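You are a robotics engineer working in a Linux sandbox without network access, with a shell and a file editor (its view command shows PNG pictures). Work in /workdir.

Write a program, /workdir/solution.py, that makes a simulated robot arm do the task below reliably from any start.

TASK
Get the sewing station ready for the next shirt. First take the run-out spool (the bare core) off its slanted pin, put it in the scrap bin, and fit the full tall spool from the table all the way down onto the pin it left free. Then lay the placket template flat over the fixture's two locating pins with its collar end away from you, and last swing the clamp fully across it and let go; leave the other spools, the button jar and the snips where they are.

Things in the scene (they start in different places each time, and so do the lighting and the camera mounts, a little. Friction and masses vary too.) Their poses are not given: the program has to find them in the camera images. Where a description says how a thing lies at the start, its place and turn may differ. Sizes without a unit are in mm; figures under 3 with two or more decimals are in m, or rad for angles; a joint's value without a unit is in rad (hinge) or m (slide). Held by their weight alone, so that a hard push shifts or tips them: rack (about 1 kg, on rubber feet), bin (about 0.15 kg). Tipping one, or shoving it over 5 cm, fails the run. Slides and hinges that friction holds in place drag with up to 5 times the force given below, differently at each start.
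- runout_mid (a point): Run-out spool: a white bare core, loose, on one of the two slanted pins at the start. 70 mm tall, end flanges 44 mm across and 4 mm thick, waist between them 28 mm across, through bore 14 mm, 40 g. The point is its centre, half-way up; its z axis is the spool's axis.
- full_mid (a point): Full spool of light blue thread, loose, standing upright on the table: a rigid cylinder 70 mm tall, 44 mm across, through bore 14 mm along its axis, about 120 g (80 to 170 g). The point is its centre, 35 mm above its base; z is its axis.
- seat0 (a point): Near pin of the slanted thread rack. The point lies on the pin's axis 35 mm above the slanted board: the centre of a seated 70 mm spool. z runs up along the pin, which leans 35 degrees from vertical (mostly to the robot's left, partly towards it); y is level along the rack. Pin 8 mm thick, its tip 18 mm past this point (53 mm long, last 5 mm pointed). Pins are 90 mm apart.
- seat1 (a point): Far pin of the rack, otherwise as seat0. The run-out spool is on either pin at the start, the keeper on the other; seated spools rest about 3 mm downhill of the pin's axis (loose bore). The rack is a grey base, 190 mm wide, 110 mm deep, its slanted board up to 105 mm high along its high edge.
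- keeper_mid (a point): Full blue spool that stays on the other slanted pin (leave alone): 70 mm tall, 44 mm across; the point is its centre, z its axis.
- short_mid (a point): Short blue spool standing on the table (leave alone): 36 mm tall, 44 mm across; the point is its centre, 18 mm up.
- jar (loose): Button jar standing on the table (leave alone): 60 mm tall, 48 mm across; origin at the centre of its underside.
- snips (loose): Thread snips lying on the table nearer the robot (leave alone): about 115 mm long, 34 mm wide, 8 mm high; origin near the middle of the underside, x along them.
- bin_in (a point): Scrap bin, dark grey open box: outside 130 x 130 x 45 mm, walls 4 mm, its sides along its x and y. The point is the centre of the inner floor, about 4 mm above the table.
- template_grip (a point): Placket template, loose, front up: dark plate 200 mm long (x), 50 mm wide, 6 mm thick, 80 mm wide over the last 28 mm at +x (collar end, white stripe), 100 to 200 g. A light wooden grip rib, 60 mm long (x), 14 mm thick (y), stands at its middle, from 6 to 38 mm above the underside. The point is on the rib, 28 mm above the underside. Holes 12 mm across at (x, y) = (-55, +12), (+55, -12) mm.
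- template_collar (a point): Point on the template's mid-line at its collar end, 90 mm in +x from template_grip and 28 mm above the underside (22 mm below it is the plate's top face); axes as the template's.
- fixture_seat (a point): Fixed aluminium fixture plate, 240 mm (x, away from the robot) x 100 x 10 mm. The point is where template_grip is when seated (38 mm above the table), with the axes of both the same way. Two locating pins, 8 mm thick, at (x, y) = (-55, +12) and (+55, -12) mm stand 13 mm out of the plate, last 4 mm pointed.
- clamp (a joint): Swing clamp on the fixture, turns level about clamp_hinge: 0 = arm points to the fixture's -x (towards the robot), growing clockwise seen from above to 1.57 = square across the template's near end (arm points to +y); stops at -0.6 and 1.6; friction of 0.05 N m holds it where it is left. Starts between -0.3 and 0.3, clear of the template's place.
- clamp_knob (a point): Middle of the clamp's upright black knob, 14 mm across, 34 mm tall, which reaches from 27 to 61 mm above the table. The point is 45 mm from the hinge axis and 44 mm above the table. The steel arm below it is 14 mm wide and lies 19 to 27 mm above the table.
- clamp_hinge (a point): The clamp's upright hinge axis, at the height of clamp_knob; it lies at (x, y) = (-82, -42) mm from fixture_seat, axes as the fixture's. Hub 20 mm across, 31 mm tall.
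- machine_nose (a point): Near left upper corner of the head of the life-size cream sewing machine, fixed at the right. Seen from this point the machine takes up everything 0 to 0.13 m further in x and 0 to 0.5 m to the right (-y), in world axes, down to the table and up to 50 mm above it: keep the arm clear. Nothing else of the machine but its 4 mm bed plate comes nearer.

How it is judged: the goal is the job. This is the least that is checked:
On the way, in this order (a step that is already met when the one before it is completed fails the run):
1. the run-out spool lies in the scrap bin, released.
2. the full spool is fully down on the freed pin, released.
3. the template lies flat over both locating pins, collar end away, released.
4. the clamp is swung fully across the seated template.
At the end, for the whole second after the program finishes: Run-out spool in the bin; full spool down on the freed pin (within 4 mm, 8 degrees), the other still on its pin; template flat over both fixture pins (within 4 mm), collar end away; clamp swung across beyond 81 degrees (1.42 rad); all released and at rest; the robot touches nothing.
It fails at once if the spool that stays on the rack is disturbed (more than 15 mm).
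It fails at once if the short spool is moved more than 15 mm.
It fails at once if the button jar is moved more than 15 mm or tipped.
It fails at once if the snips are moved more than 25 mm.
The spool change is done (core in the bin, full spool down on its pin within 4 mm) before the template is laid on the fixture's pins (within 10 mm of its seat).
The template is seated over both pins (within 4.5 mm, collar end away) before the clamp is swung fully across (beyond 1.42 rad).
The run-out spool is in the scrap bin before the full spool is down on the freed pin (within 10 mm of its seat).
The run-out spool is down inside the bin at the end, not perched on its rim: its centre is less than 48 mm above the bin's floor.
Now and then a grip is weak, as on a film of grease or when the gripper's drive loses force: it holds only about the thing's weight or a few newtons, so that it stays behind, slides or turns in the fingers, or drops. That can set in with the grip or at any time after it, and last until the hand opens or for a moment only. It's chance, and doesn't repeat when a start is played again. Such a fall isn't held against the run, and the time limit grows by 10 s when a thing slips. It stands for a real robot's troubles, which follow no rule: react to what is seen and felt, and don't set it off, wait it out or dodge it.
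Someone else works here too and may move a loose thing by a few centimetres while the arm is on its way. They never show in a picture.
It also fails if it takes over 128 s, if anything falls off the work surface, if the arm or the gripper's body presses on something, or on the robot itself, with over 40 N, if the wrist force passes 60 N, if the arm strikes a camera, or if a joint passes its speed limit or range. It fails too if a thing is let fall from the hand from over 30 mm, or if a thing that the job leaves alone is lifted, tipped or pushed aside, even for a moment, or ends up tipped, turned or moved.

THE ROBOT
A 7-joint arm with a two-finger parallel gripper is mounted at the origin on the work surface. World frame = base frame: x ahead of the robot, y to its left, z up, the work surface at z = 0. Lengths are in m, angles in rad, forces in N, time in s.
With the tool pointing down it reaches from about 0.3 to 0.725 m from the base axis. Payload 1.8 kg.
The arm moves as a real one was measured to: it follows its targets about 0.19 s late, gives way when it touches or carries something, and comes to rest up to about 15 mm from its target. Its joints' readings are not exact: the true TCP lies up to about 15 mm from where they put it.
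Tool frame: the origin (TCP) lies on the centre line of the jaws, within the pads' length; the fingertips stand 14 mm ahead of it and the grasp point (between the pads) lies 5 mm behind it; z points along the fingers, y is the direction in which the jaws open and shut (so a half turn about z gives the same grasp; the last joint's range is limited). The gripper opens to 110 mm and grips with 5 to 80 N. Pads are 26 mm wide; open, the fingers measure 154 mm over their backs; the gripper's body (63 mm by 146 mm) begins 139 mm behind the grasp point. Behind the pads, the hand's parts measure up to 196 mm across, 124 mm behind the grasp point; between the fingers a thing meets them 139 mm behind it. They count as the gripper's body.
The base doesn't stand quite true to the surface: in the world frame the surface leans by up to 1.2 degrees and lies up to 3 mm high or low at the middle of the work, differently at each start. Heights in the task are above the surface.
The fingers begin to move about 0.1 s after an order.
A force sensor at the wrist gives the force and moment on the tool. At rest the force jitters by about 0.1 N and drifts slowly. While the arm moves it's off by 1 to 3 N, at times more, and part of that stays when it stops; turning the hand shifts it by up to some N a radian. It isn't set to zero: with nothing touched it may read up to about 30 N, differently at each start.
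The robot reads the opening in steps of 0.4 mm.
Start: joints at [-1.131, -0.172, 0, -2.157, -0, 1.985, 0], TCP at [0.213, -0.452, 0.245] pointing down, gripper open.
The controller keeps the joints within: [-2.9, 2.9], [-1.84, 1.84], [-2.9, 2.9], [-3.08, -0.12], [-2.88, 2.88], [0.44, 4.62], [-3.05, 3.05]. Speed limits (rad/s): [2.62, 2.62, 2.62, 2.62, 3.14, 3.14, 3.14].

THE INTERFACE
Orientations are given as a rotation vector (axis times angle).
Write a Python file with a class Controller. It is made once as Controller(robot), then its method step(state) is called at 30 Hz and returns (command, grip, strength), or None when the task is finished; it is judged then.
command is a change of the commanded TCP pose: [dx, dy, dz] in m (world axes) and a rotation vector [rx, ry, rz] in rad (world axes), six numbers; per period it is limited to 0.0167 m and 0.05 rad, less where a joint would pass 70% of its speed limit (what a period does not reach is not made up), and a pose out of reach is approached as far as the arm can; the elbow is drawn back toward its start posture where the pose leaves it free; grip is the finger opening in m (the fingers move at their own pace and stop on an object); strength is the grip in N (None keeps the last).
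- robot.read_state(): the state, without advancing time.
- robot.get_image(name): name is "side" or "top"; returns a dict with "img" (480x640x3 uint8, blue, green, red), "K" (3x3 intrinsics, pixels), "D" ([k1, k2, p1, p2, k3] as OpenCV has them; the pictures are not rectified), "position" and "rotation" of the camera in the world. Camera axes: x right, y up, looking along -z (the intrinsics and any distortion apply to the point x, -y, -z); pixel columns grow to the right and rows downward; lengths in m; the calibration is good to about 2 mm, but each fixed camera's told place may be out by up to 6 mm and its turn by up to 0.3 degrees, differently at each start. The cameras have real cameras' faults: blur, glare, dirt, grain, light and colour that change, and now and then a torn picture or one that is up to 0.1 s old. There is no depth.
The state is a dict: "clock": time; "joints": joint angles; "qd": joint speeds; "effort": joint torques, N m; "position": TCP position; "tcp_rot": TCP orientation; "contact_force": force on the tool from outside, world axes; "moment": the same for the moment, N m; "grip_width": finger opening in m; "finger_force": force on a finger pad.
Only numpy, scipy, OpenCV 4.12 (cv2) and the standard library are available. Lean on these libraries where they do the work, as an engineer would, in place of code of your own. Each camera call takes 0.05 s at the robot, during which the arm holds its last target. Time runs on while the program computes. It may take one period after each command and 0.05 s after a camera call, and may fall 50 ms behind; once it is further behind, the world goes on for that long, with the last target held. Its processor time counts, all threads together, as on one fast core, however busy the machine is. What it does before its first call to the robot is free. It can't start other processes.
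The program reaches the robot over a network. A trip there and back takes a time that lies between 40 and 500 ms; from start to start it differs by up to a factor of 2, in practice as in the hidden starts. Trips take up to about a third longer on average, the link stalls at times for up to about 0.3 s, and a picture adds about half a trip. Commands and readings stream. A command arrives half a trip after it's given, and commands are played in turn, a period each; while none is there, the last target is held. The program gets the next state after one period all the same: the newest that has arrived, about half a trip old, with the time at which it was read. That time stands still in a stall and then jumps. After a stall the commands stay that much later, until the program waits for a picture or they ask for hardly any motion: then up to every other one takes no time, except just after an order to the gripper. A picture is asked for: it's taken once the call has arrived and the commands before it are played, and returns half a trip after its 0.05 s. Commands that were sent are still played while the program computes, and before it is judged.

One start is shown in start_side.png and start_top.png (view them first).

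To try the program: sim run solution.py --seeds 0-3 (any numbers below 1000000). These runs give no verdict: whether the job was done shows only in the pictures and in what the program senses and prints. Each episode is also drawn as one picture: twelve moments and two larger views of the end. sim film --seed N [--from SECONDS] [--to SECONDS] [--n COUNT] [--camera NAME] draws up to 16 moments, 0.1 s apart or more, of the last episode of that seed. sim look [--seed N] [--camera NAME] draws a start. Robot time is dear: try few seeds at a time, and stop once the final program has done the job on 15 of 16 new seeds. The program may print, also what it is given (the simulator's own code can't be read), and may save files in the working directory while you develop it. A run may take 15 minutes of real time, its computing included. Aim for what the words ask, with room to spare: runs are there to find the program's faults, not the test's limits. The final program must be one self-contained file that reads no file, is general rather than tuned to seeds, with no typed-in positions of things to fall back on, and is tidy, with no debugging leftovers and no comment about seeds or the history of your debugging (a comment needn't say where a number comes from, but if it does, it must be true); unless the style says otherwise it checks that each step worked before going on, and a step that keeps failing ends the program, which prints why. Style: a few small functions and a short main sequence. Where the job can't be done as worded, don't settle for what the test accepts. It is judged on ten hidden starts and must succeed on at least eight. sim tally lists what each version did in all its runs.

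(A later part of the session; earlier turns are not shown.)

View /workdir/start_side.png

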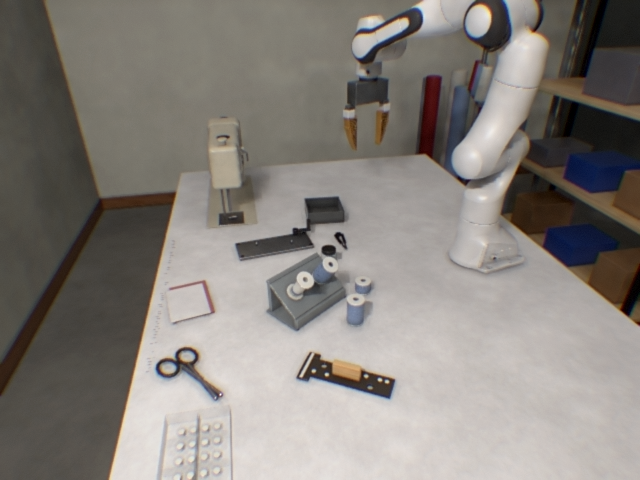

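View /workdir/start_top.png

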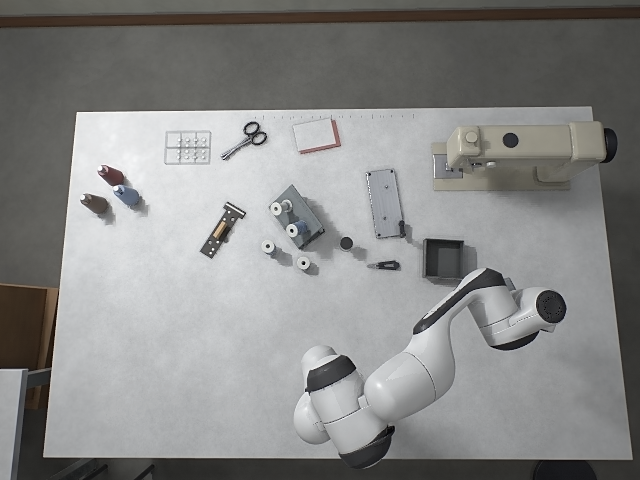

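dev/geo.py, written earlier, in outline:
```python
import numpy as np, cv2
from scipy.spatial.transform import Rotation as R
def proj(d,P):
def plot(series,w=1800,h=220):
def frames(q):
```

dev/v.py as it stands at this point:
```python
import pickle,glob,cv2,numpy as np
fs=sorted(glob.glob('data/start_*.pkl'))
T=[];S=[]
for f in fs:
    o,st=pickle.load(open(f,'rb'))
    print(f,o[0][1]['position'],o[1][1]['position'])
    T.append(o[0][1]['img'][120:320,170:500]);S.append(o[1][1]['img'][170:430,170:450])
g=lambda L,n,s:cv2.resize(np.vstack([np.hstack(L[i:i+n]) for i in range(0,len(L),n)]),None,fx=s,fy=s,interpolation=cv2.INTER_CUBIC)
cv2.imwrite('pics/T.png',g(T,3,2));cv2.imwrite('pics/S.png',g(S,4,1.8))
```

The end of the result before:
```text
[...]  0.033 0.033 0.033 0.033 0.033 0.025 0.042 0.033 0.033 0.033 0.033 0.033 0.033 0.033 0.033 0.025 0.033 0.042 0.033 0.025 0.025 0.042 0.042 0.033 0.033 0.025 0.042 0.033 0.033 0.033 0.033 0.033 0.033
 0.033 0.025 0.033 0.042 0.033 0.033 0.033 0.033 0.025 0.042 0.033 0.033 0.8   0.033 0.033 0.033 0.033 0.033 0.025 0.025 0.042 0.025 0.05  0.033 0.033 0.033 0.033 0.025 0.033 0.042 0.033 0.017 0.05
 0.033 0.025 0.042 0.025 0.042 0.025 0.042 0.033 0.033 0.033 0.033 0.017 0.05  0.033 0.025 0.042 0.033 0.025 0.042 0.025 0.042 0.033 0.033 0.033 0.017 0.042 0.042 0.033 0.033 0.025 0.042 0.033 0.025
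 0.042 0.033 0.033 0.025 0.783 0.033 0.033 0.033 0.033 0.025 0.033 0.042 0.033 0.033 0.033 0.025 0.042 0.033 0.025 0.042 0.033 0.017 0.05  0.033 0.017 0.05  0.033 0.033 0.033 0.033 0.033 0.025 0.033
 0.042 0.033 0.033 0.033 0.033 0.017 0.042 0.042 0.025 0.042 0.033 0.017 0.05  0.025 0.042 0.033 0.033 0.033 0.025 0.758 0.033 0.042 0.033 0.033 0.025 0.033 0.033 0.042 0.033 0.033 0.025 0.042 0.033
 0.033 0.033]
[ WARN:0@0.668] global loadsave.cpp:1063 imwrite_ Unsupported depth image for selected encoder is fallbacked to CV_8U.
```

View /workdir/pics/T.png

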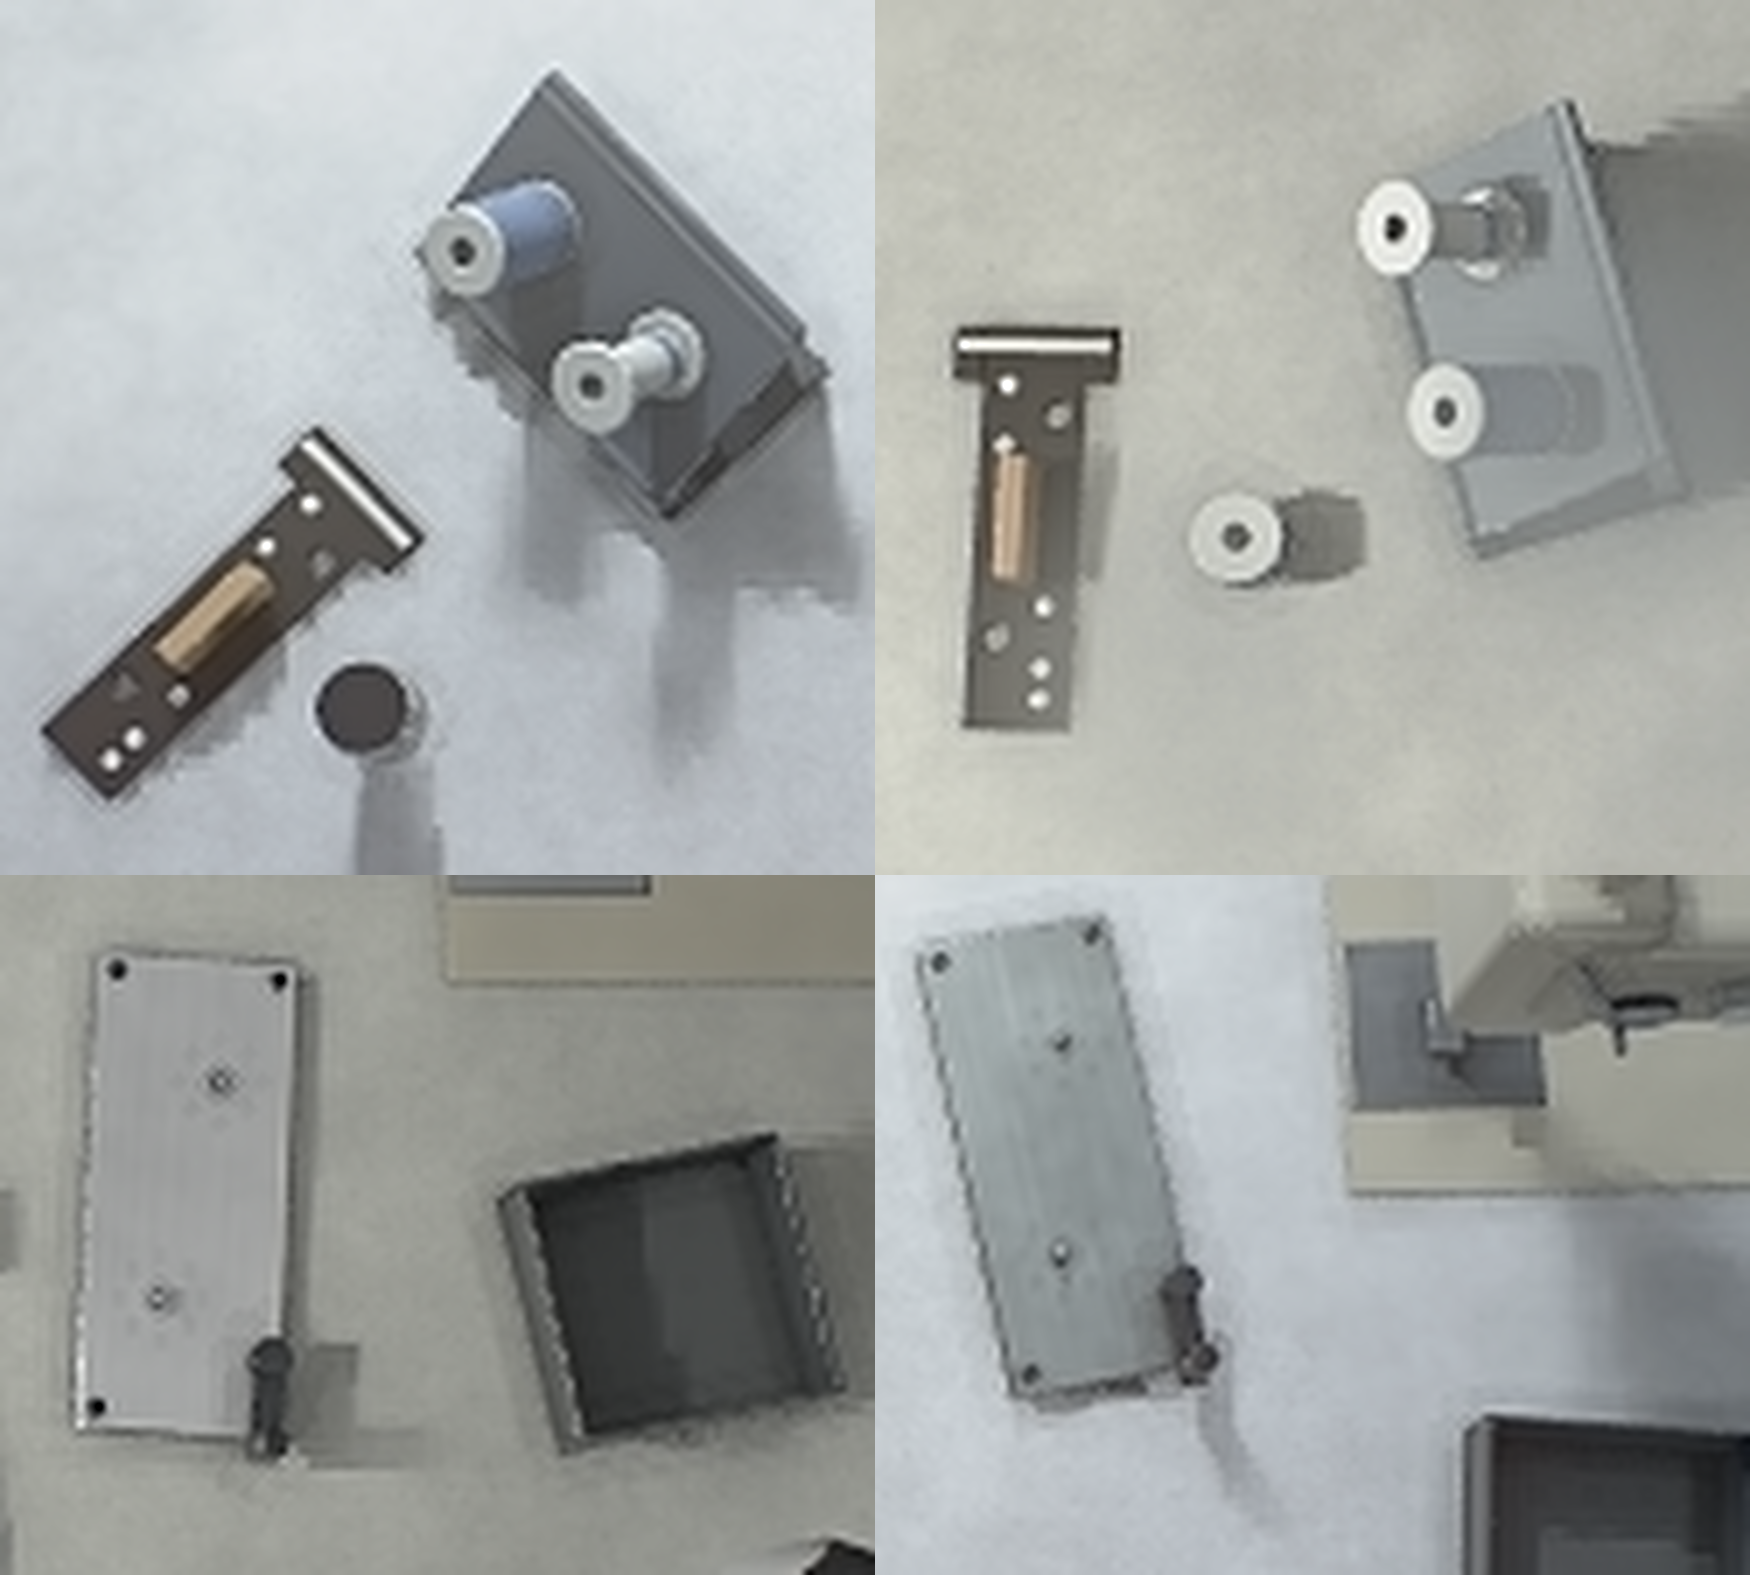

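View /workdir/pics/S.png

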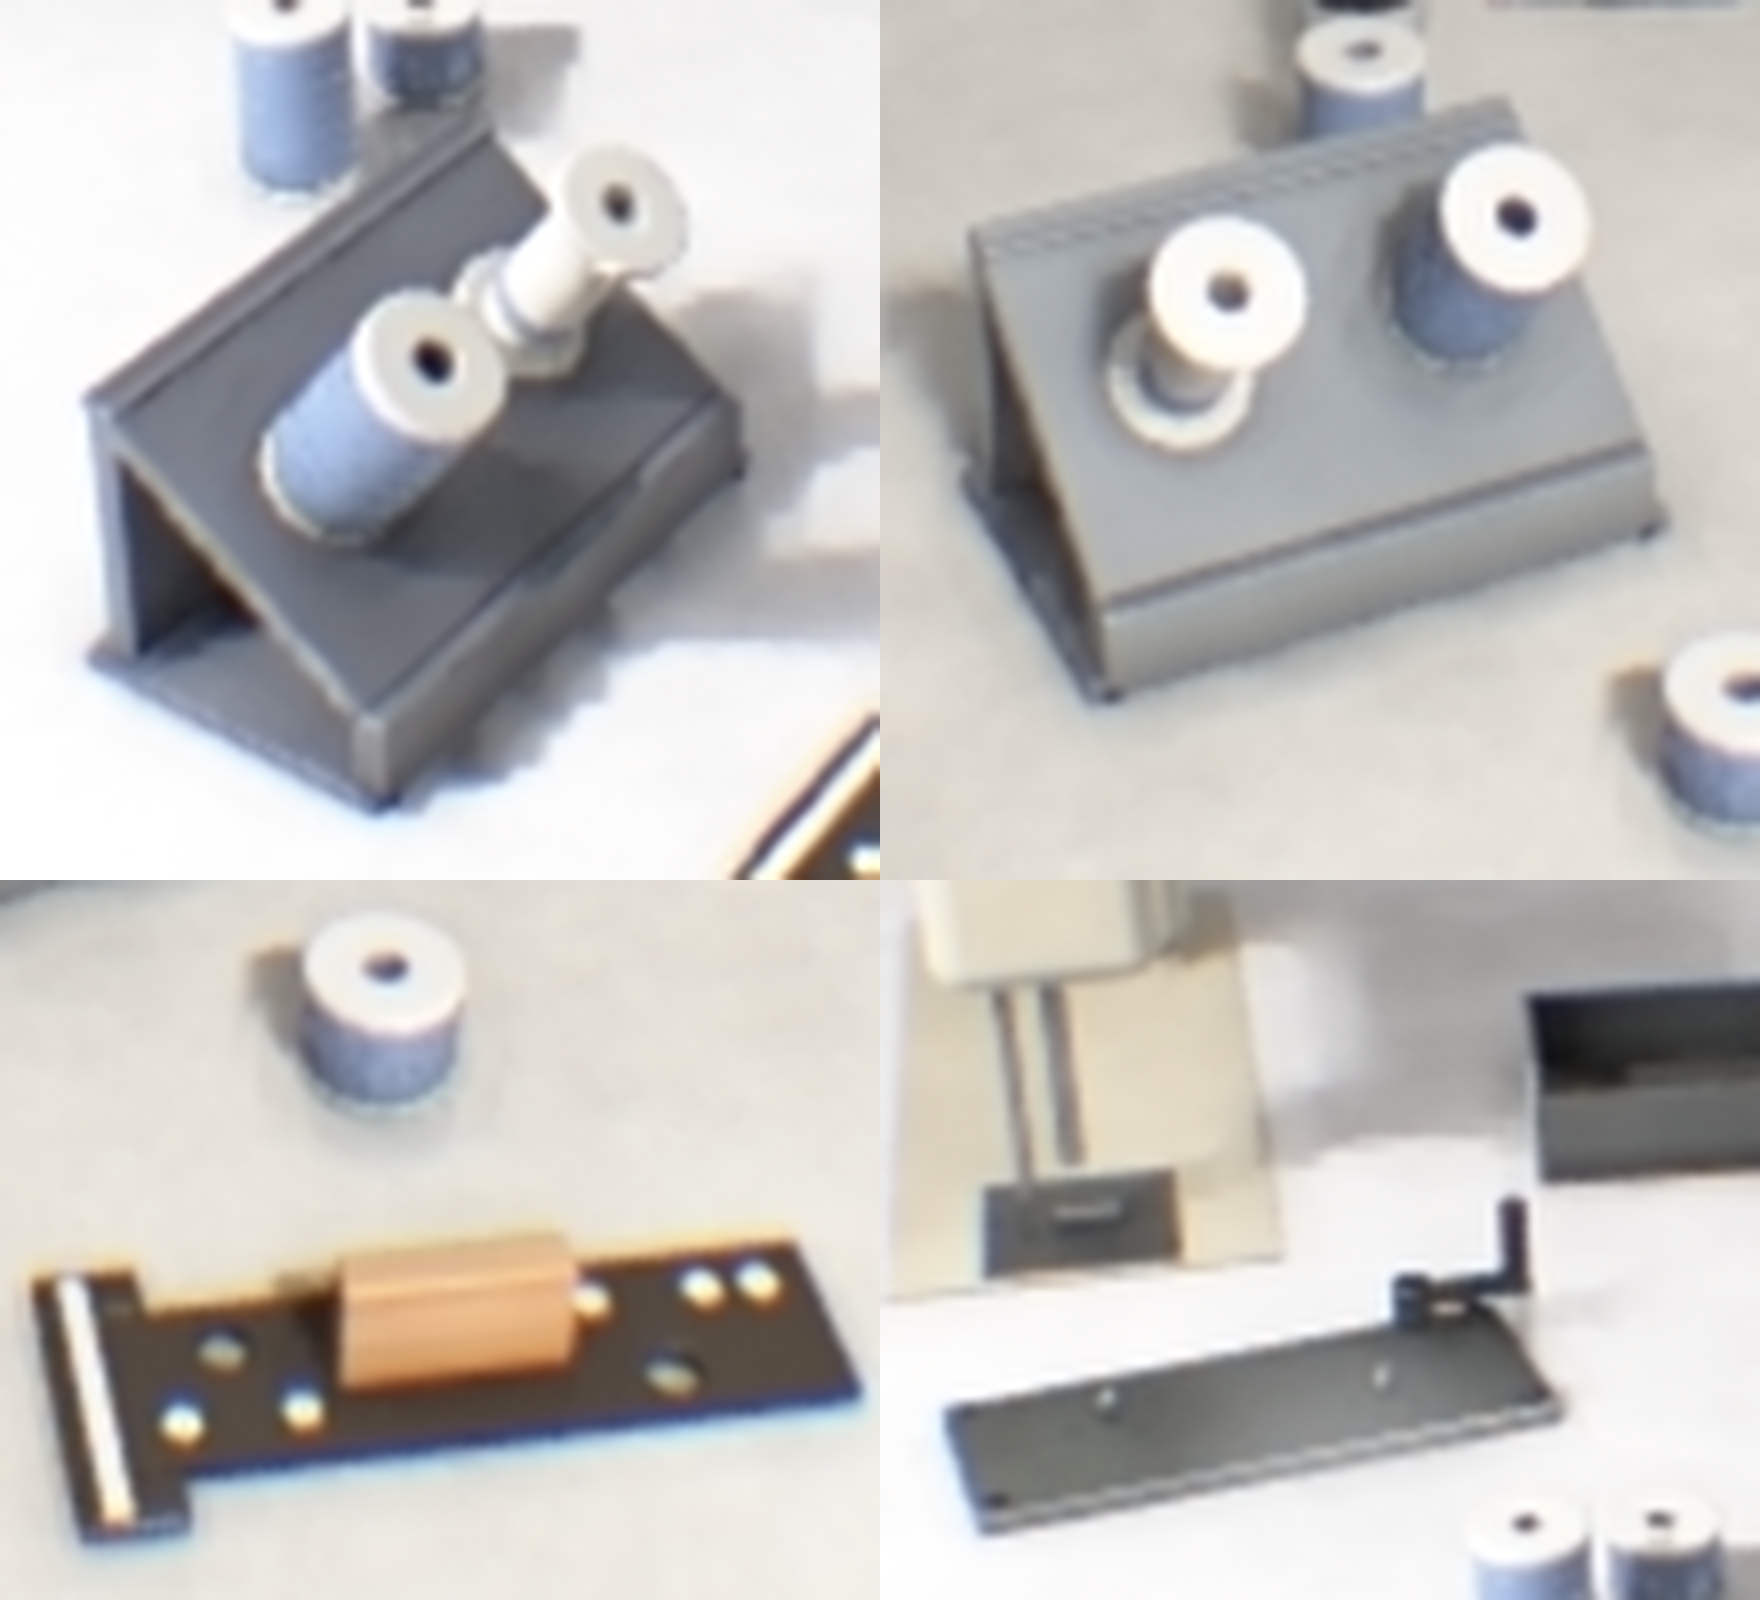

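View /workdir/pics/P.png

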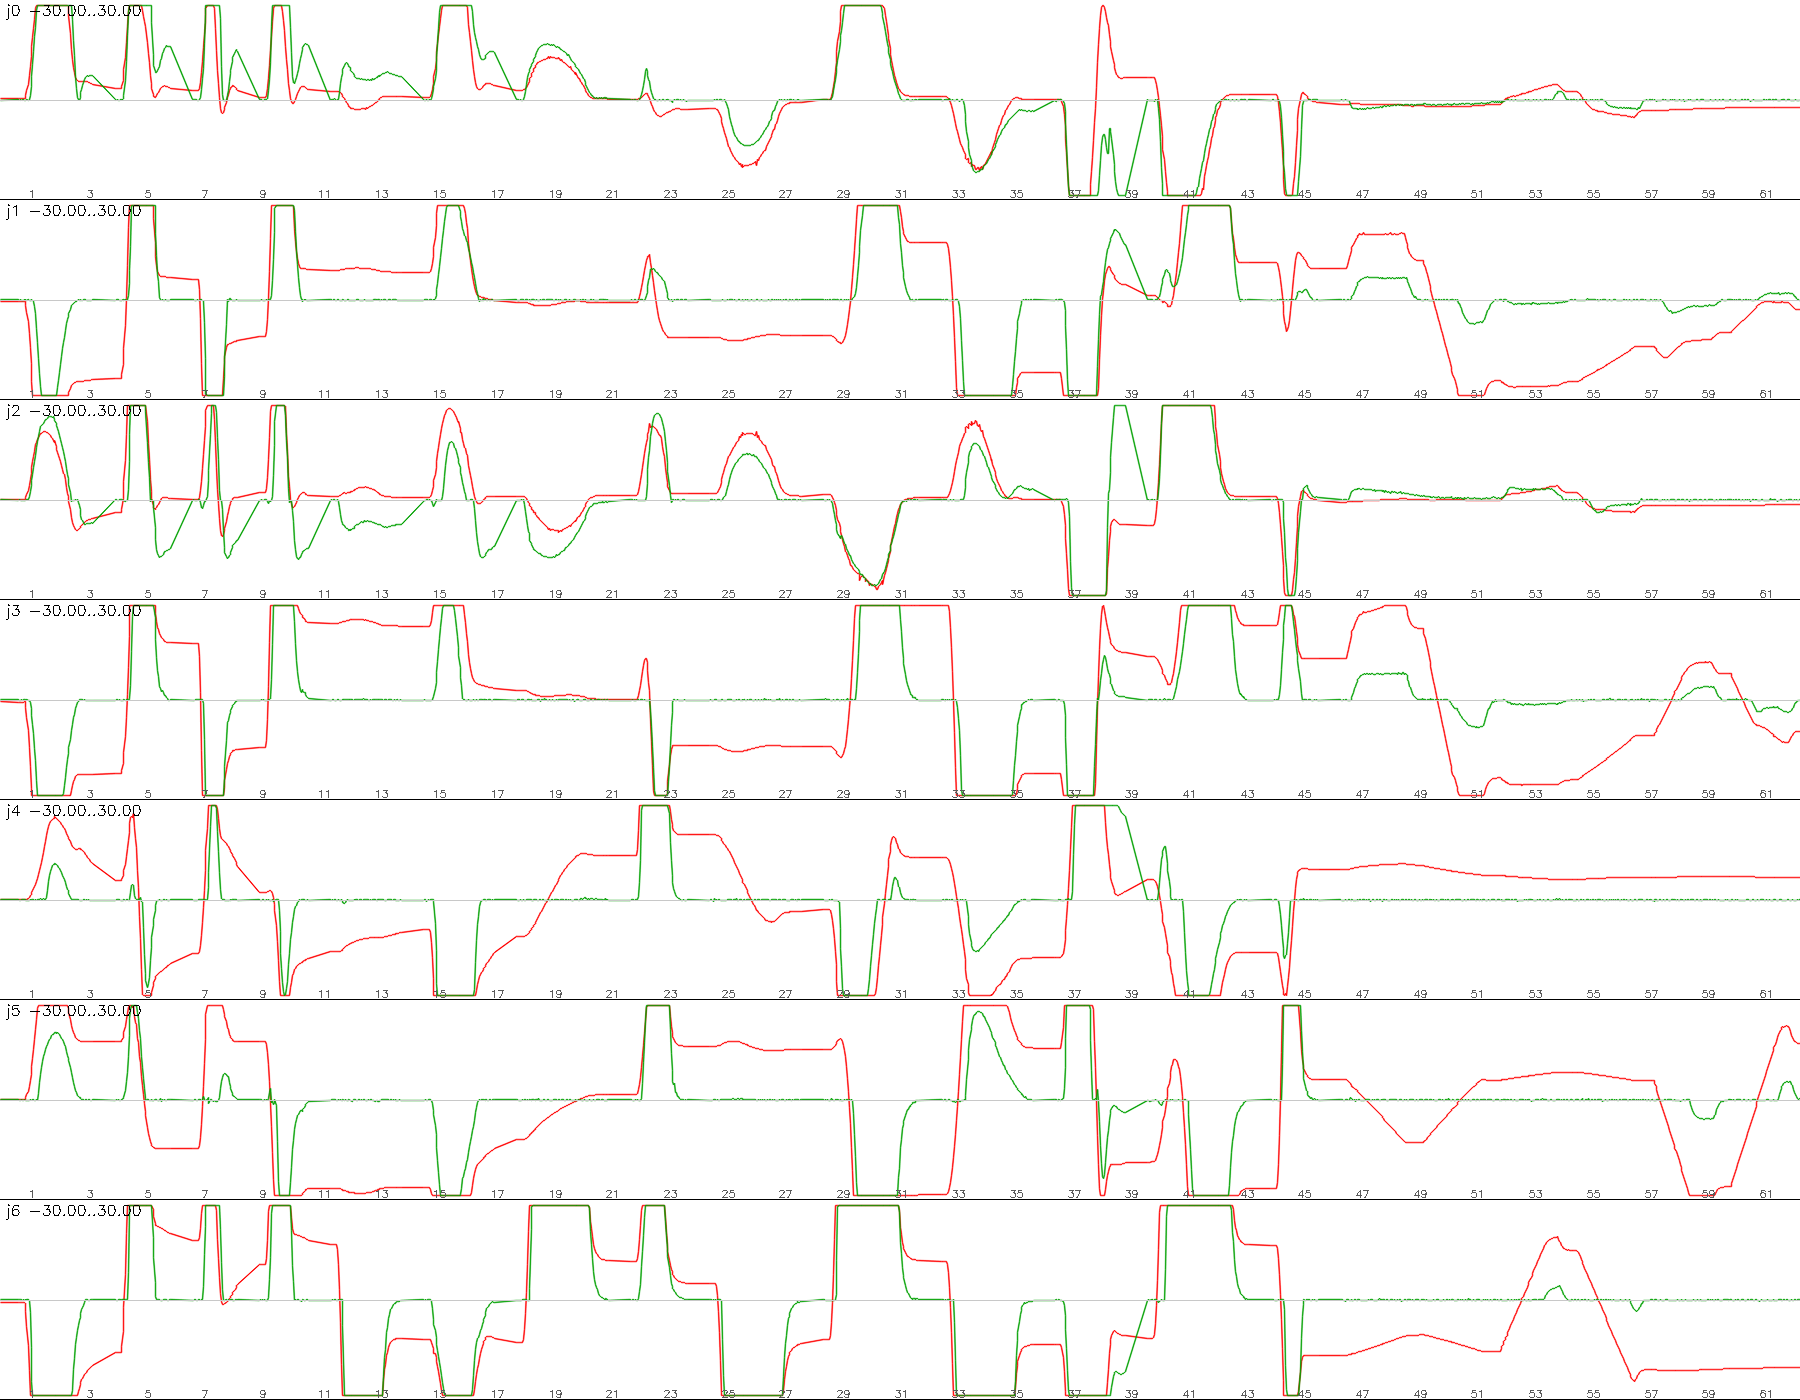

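```bash
cd /workdir; cat > dev/ident.py <<'E'
import pickle,glob,sys
from geo import *
from scipy.optimize import least_squares
np.set_printoptions(precision=3,suppress=True,linewidth=200)
log,pics=pickle.load(open(sorted(glob.glob('data/ex_*'))[-1],'rb'))
t=np.array([l[0]['clock'] for l in log])
def grav(q):
    F=frames(q);z=F[:,:3,2];o=F[:,:3,3];B=[]
    for k in range(7):
        m=(np.arange(7)<=k)
        B.append(np.cross(z,o[k]-o)[:,2]*m)
        for a in range(3): B.append(np.cross(z,F[k,:3,a])[:,2]*m)
    return np.array(B).T
for lag in (5,6,7,8,9,10):
  A=[];b=[];info=[]
  for i,l in enumerate(log):
    if i<14 or i>len(log)-3 or t[i]-t[i-13]>.6: continue
    s=l[0];c=log[i-lag]
    if np.abs(s['qd']).max()>.3 or np.abs(log[i+2][0]['qd']-log[i-2][0]['qd']).max()>.05: continue
    e=np.r_[c[1]-s['position'],(R.from_rotvec(c[2])*R.from_rotvec(s['tcp_rot']).inv()).as_rotvec()]
    J=jac(s['joints'],s['position']);eq=np.linalg.pinv(J)@e
    Jf=jac(s['joints'],s['position']-R.from_rotvec(s['tcp_rot']).apply([0,0,.2273]))
    cols=[J[:3].T@e[:3],Jf[:3].T@Jf[:3]@eq,J[3:].T@e[3:],-J[:3].T@J[:3]@s['qd'],-Jf[:3].T@Jf[:3]@s['qd'],-J[3:].T@J[3:]@s['qd']]
    A.append(np.c_[np.array(cols).T,np.diag(eq),-np.diag(s['qd']),grav(s['joints'])]);b.append(s['effort']);info.append((t[i],s['qd']))
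  A=np.array(A);b=np.array(b);x=np.linalg.lstsq(A.reshape(-1,A.shape[2]),b.ravel(),rcond=1e-6)[0]
  print(lag,len(A),(A@x-b).std(0),x[:6],x[6:13],x[13:20])
  if lag==8:
    tau=b-A[:,:,20:]@x[20:];qd=np.array([i[1] for i in info])
    for j in range(7):
        for sg in (1,-1):
            m=(qd[:,j]*sg>.008)&(qd[:,j]*sg<.1);print(j,sg,m.sum(),np.percentile(tau[m,j],[10,50,90]) if m.any() else '')
E
python3 dev/ident.py
```

```text
5 653 [0.306 0.165 0.405 0.159 0.086 0.056 0.051] [ 26.424 226.001  10.246 -27.988  72.844   3.423] [75.347 35.99  26.634 29.235 33.65  23.261 11.38 ] [ -8.016   2.254 -10.144  11.815  -5.048   3.136  -1.823]
6 653 [0.294 0.144 0.405 0.145 0.082 0.048 0.046] [ 31.088 241.335  11.375 -23.08   67.827   3.725] [80.019 35.779 27.38  28.948 32.679 23.144 10.704] [ -7.87    2.389 -10.279  10.885  -4.866   3.104  -1.76 ]
7 653 [0.282 0.124 0.405 0.132 0.08  0.042 0.042] [ 35.726 255.922  12.506 -18.385  61.346   4.039] [84.813 35.525 27.854 28.593 31.703 22.979 10.019] [ -7.755   2.467 -10.372   9.869  -4.685   2.984  -1.701]
8 653 [0.271 0.106 0.405 0.122 0.077 0.039 0.039] [ 40.264 268.85   13.584 -14.019  53.2     4.357] [89.71  35.281 27.872 28.184 30.766 22.781  9.361] [ -7.682   2.49  -10.407   8.773  -4.51    2.778  -1.649]
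0 1 79 [0.719 0.901 1.289]
0 -1 104 [-0.813 -0.515 -0.499]
1 1 106 [0.188 0.298 0.334]
1 -1 84 [-1.998 -1.842 -1.785]
2 1 145 [0.502 0.81  0.831]
2 -1 102 [-0.595 -0.485 -0.139]
3 1 121 [1.073 1.162 1.192]
3 -1 92 [-0.605 -0.577 -0.497]
4 1 4 [0.982 0.985 0.993]
4 -1 1 [-1.081 -1.081 -1.081]
5 1 36 [0.403 0.527 0.6  ]
5 -1 57 [-0.73  -0.673 -0.523]
6 1 38 [0.287 0.391 0.398]
6 -1 45 [-0.405 -0.392 -0.385]
9 653 [0.262 0.092 0.407 0.115 0.076 0.038 0.037] [ 44.569 279.028  14.544 -10.197  43.318   4.67 ] [94.706 35.108 27.205 27.744 29.922 22.572  8.778] [ -7.662   2.442 -10.368   7.619  -4.349   2.489  -1.608]
10 653 [0.256 0.086 0.41  0.113 0.075 0.039 0.037] [ 48.536 285.495  15.322  -7.013  31.722   4.973] [99.788 35.066 25.63  27.29  29.229 22.371  8.311] [ -7.702   2.318 -10.244   6.411  -4.208   2.115  -1.582]
```

```bash
cd /workdir; cat > dev/v4.py <<'E'
import pickle,glob
from geo import *
from scipy.optimize import least_squares
np.set_printoptions(precision=4,suppress=True,linewidth=200)
fs=sorted(glob.glob('data/start_*.pkl'))
for f in fs:
    o,_=pickle.load(open(f,'rb'));row=[]
    for n,d in o[:2]:
        im=d['img'].astype(np.float32);hp=cv2.GaussianBlur(im,(0,0),1)-cv2.GaussianBlur(im,(0,0),3)
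        for c in (0,2):
            _,W=cv2.findTransformECC(hp[...,1].copy(),hp[...,c].copy(),np.eye(2,3,dtype=np.float32),cv2.MOTION_AFFINE)
            row+=[W[0,0]-1,W[1,1]-1]
        row.append(np.median(np.abs(im-cv2.GaussianBlur(im,(0,0),1))))
    print(np.array(row))
def ortho(d,z,x0,x1,y0,y1,s):
    X,Y=np.meshgrid(np.arange(x1,x0,-s),np.arange(y1,y0,-s),indexing='ij')
    u=proj(d,np.c_[X.ravel(),Y.ravel(),np.full(X.size,z)]).reshape(*X.shape,2).astype(np.float32)
    im=cv2.remap(d['img'],u,None,cv2.INTER_CUBIC)
    for x in np.arange(np.ceil(x0*20)/20,x1,.05): cv2.putText(im,'%.2f'%x,(0,int((x1-x)/s)),0,.4,(0,0,255));cv2.line(im,(0,int((x1-x)/s)),(2000,int((x1-x)/s)),(0,0,255))
    for y in np.arange(np.ceil(y0*20)/20,y1,.05): cv2.putText(im,'%.2f'%y,(int((y1-y)/s),10),0,.4,(0,0,255));cv2.line(im,(int((y1-y)/s),0),(int((y1-y)/s),2000),(0,0,255))
    return im
o,_=pickle.load(open(fs[1],'rb'))
cv2.imwrite('pics/T.png',ortho(o[0][1],.006,.25,.85,-.55,.55,.0006))
E
python3 dev/v4.py
```

View /workdir/pics/T.png

```text
[-0.0003 -0.0003  0.0002  0.0002  0.5863 -0.0044 -0.0045  0.0035  0.0034  0.4378]
[-0.0003 -0.0003  0.0003  0.0002  0.495  -0.0045 -0.0046  0.0037  0.0036  0.6231]
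[-0.0003 -0.0003  0.0003  0.0003  3.1186 -0.0046 -0.0047  0.0037  0.0036  0.6422]
[-0.0003 -0.0003  0.0002  0.0002  1.1283 -0.0043 -0.0044  0.0038  0.0037  0.7209]
[-0.0003 -0.0003  0.0002  0.0002  0.5432 -0.004  -0.0043  0.0035  0.0036  1.207 ]
[-0.0003 -0.0004  0.0002  0.0002  0.5734 -0.0045 -0.0045  0.0038  0.0035  0.4341]
[-0.0003 -0.0004  0.0003  0.0003  0.5664 -0.0045 -0.0045  0.0037  0.0036  0.3914]
[-0.0002 -0.0003  0.0003  0.0003  3.3488 -0.0046 -0.0049  0.0038  0.0038  0.6489]
[-0.0003 -0.0003  0.0003  0.0002  0.723  -0.0047 -0.0052  0.0039  0.0039  0.6172]
[-0.0002 -0.0003  0.0002  0.0002  4.1575 -0.0046 -0.0048  0.0038  0.0037  0.6828]
[-0.0003 -0.0003  0.0003  0.0002  1.1731 -0.0044 -0.0047  0.0037  0.0037  0.6274]
[-0.0003 -0.0004  0.0002  0.0002  0.5835 -0.0047 -0.0046  0.0039  0.0035  0.4942]
```

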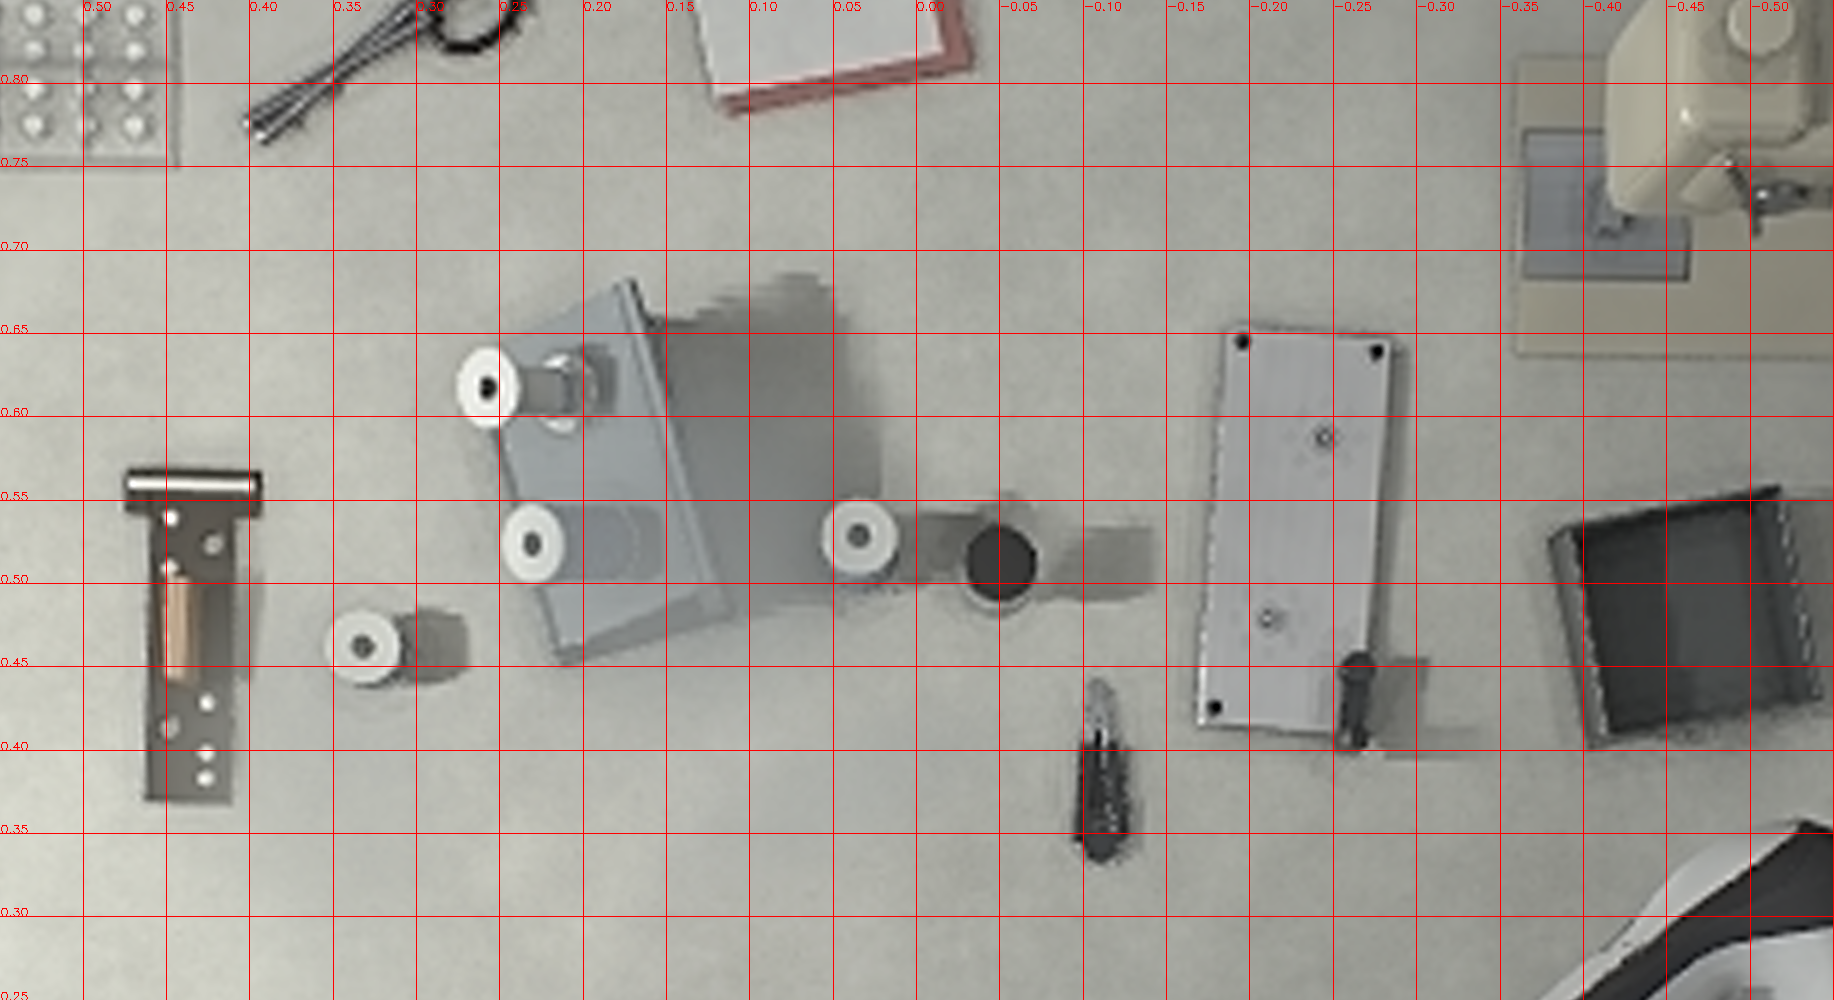

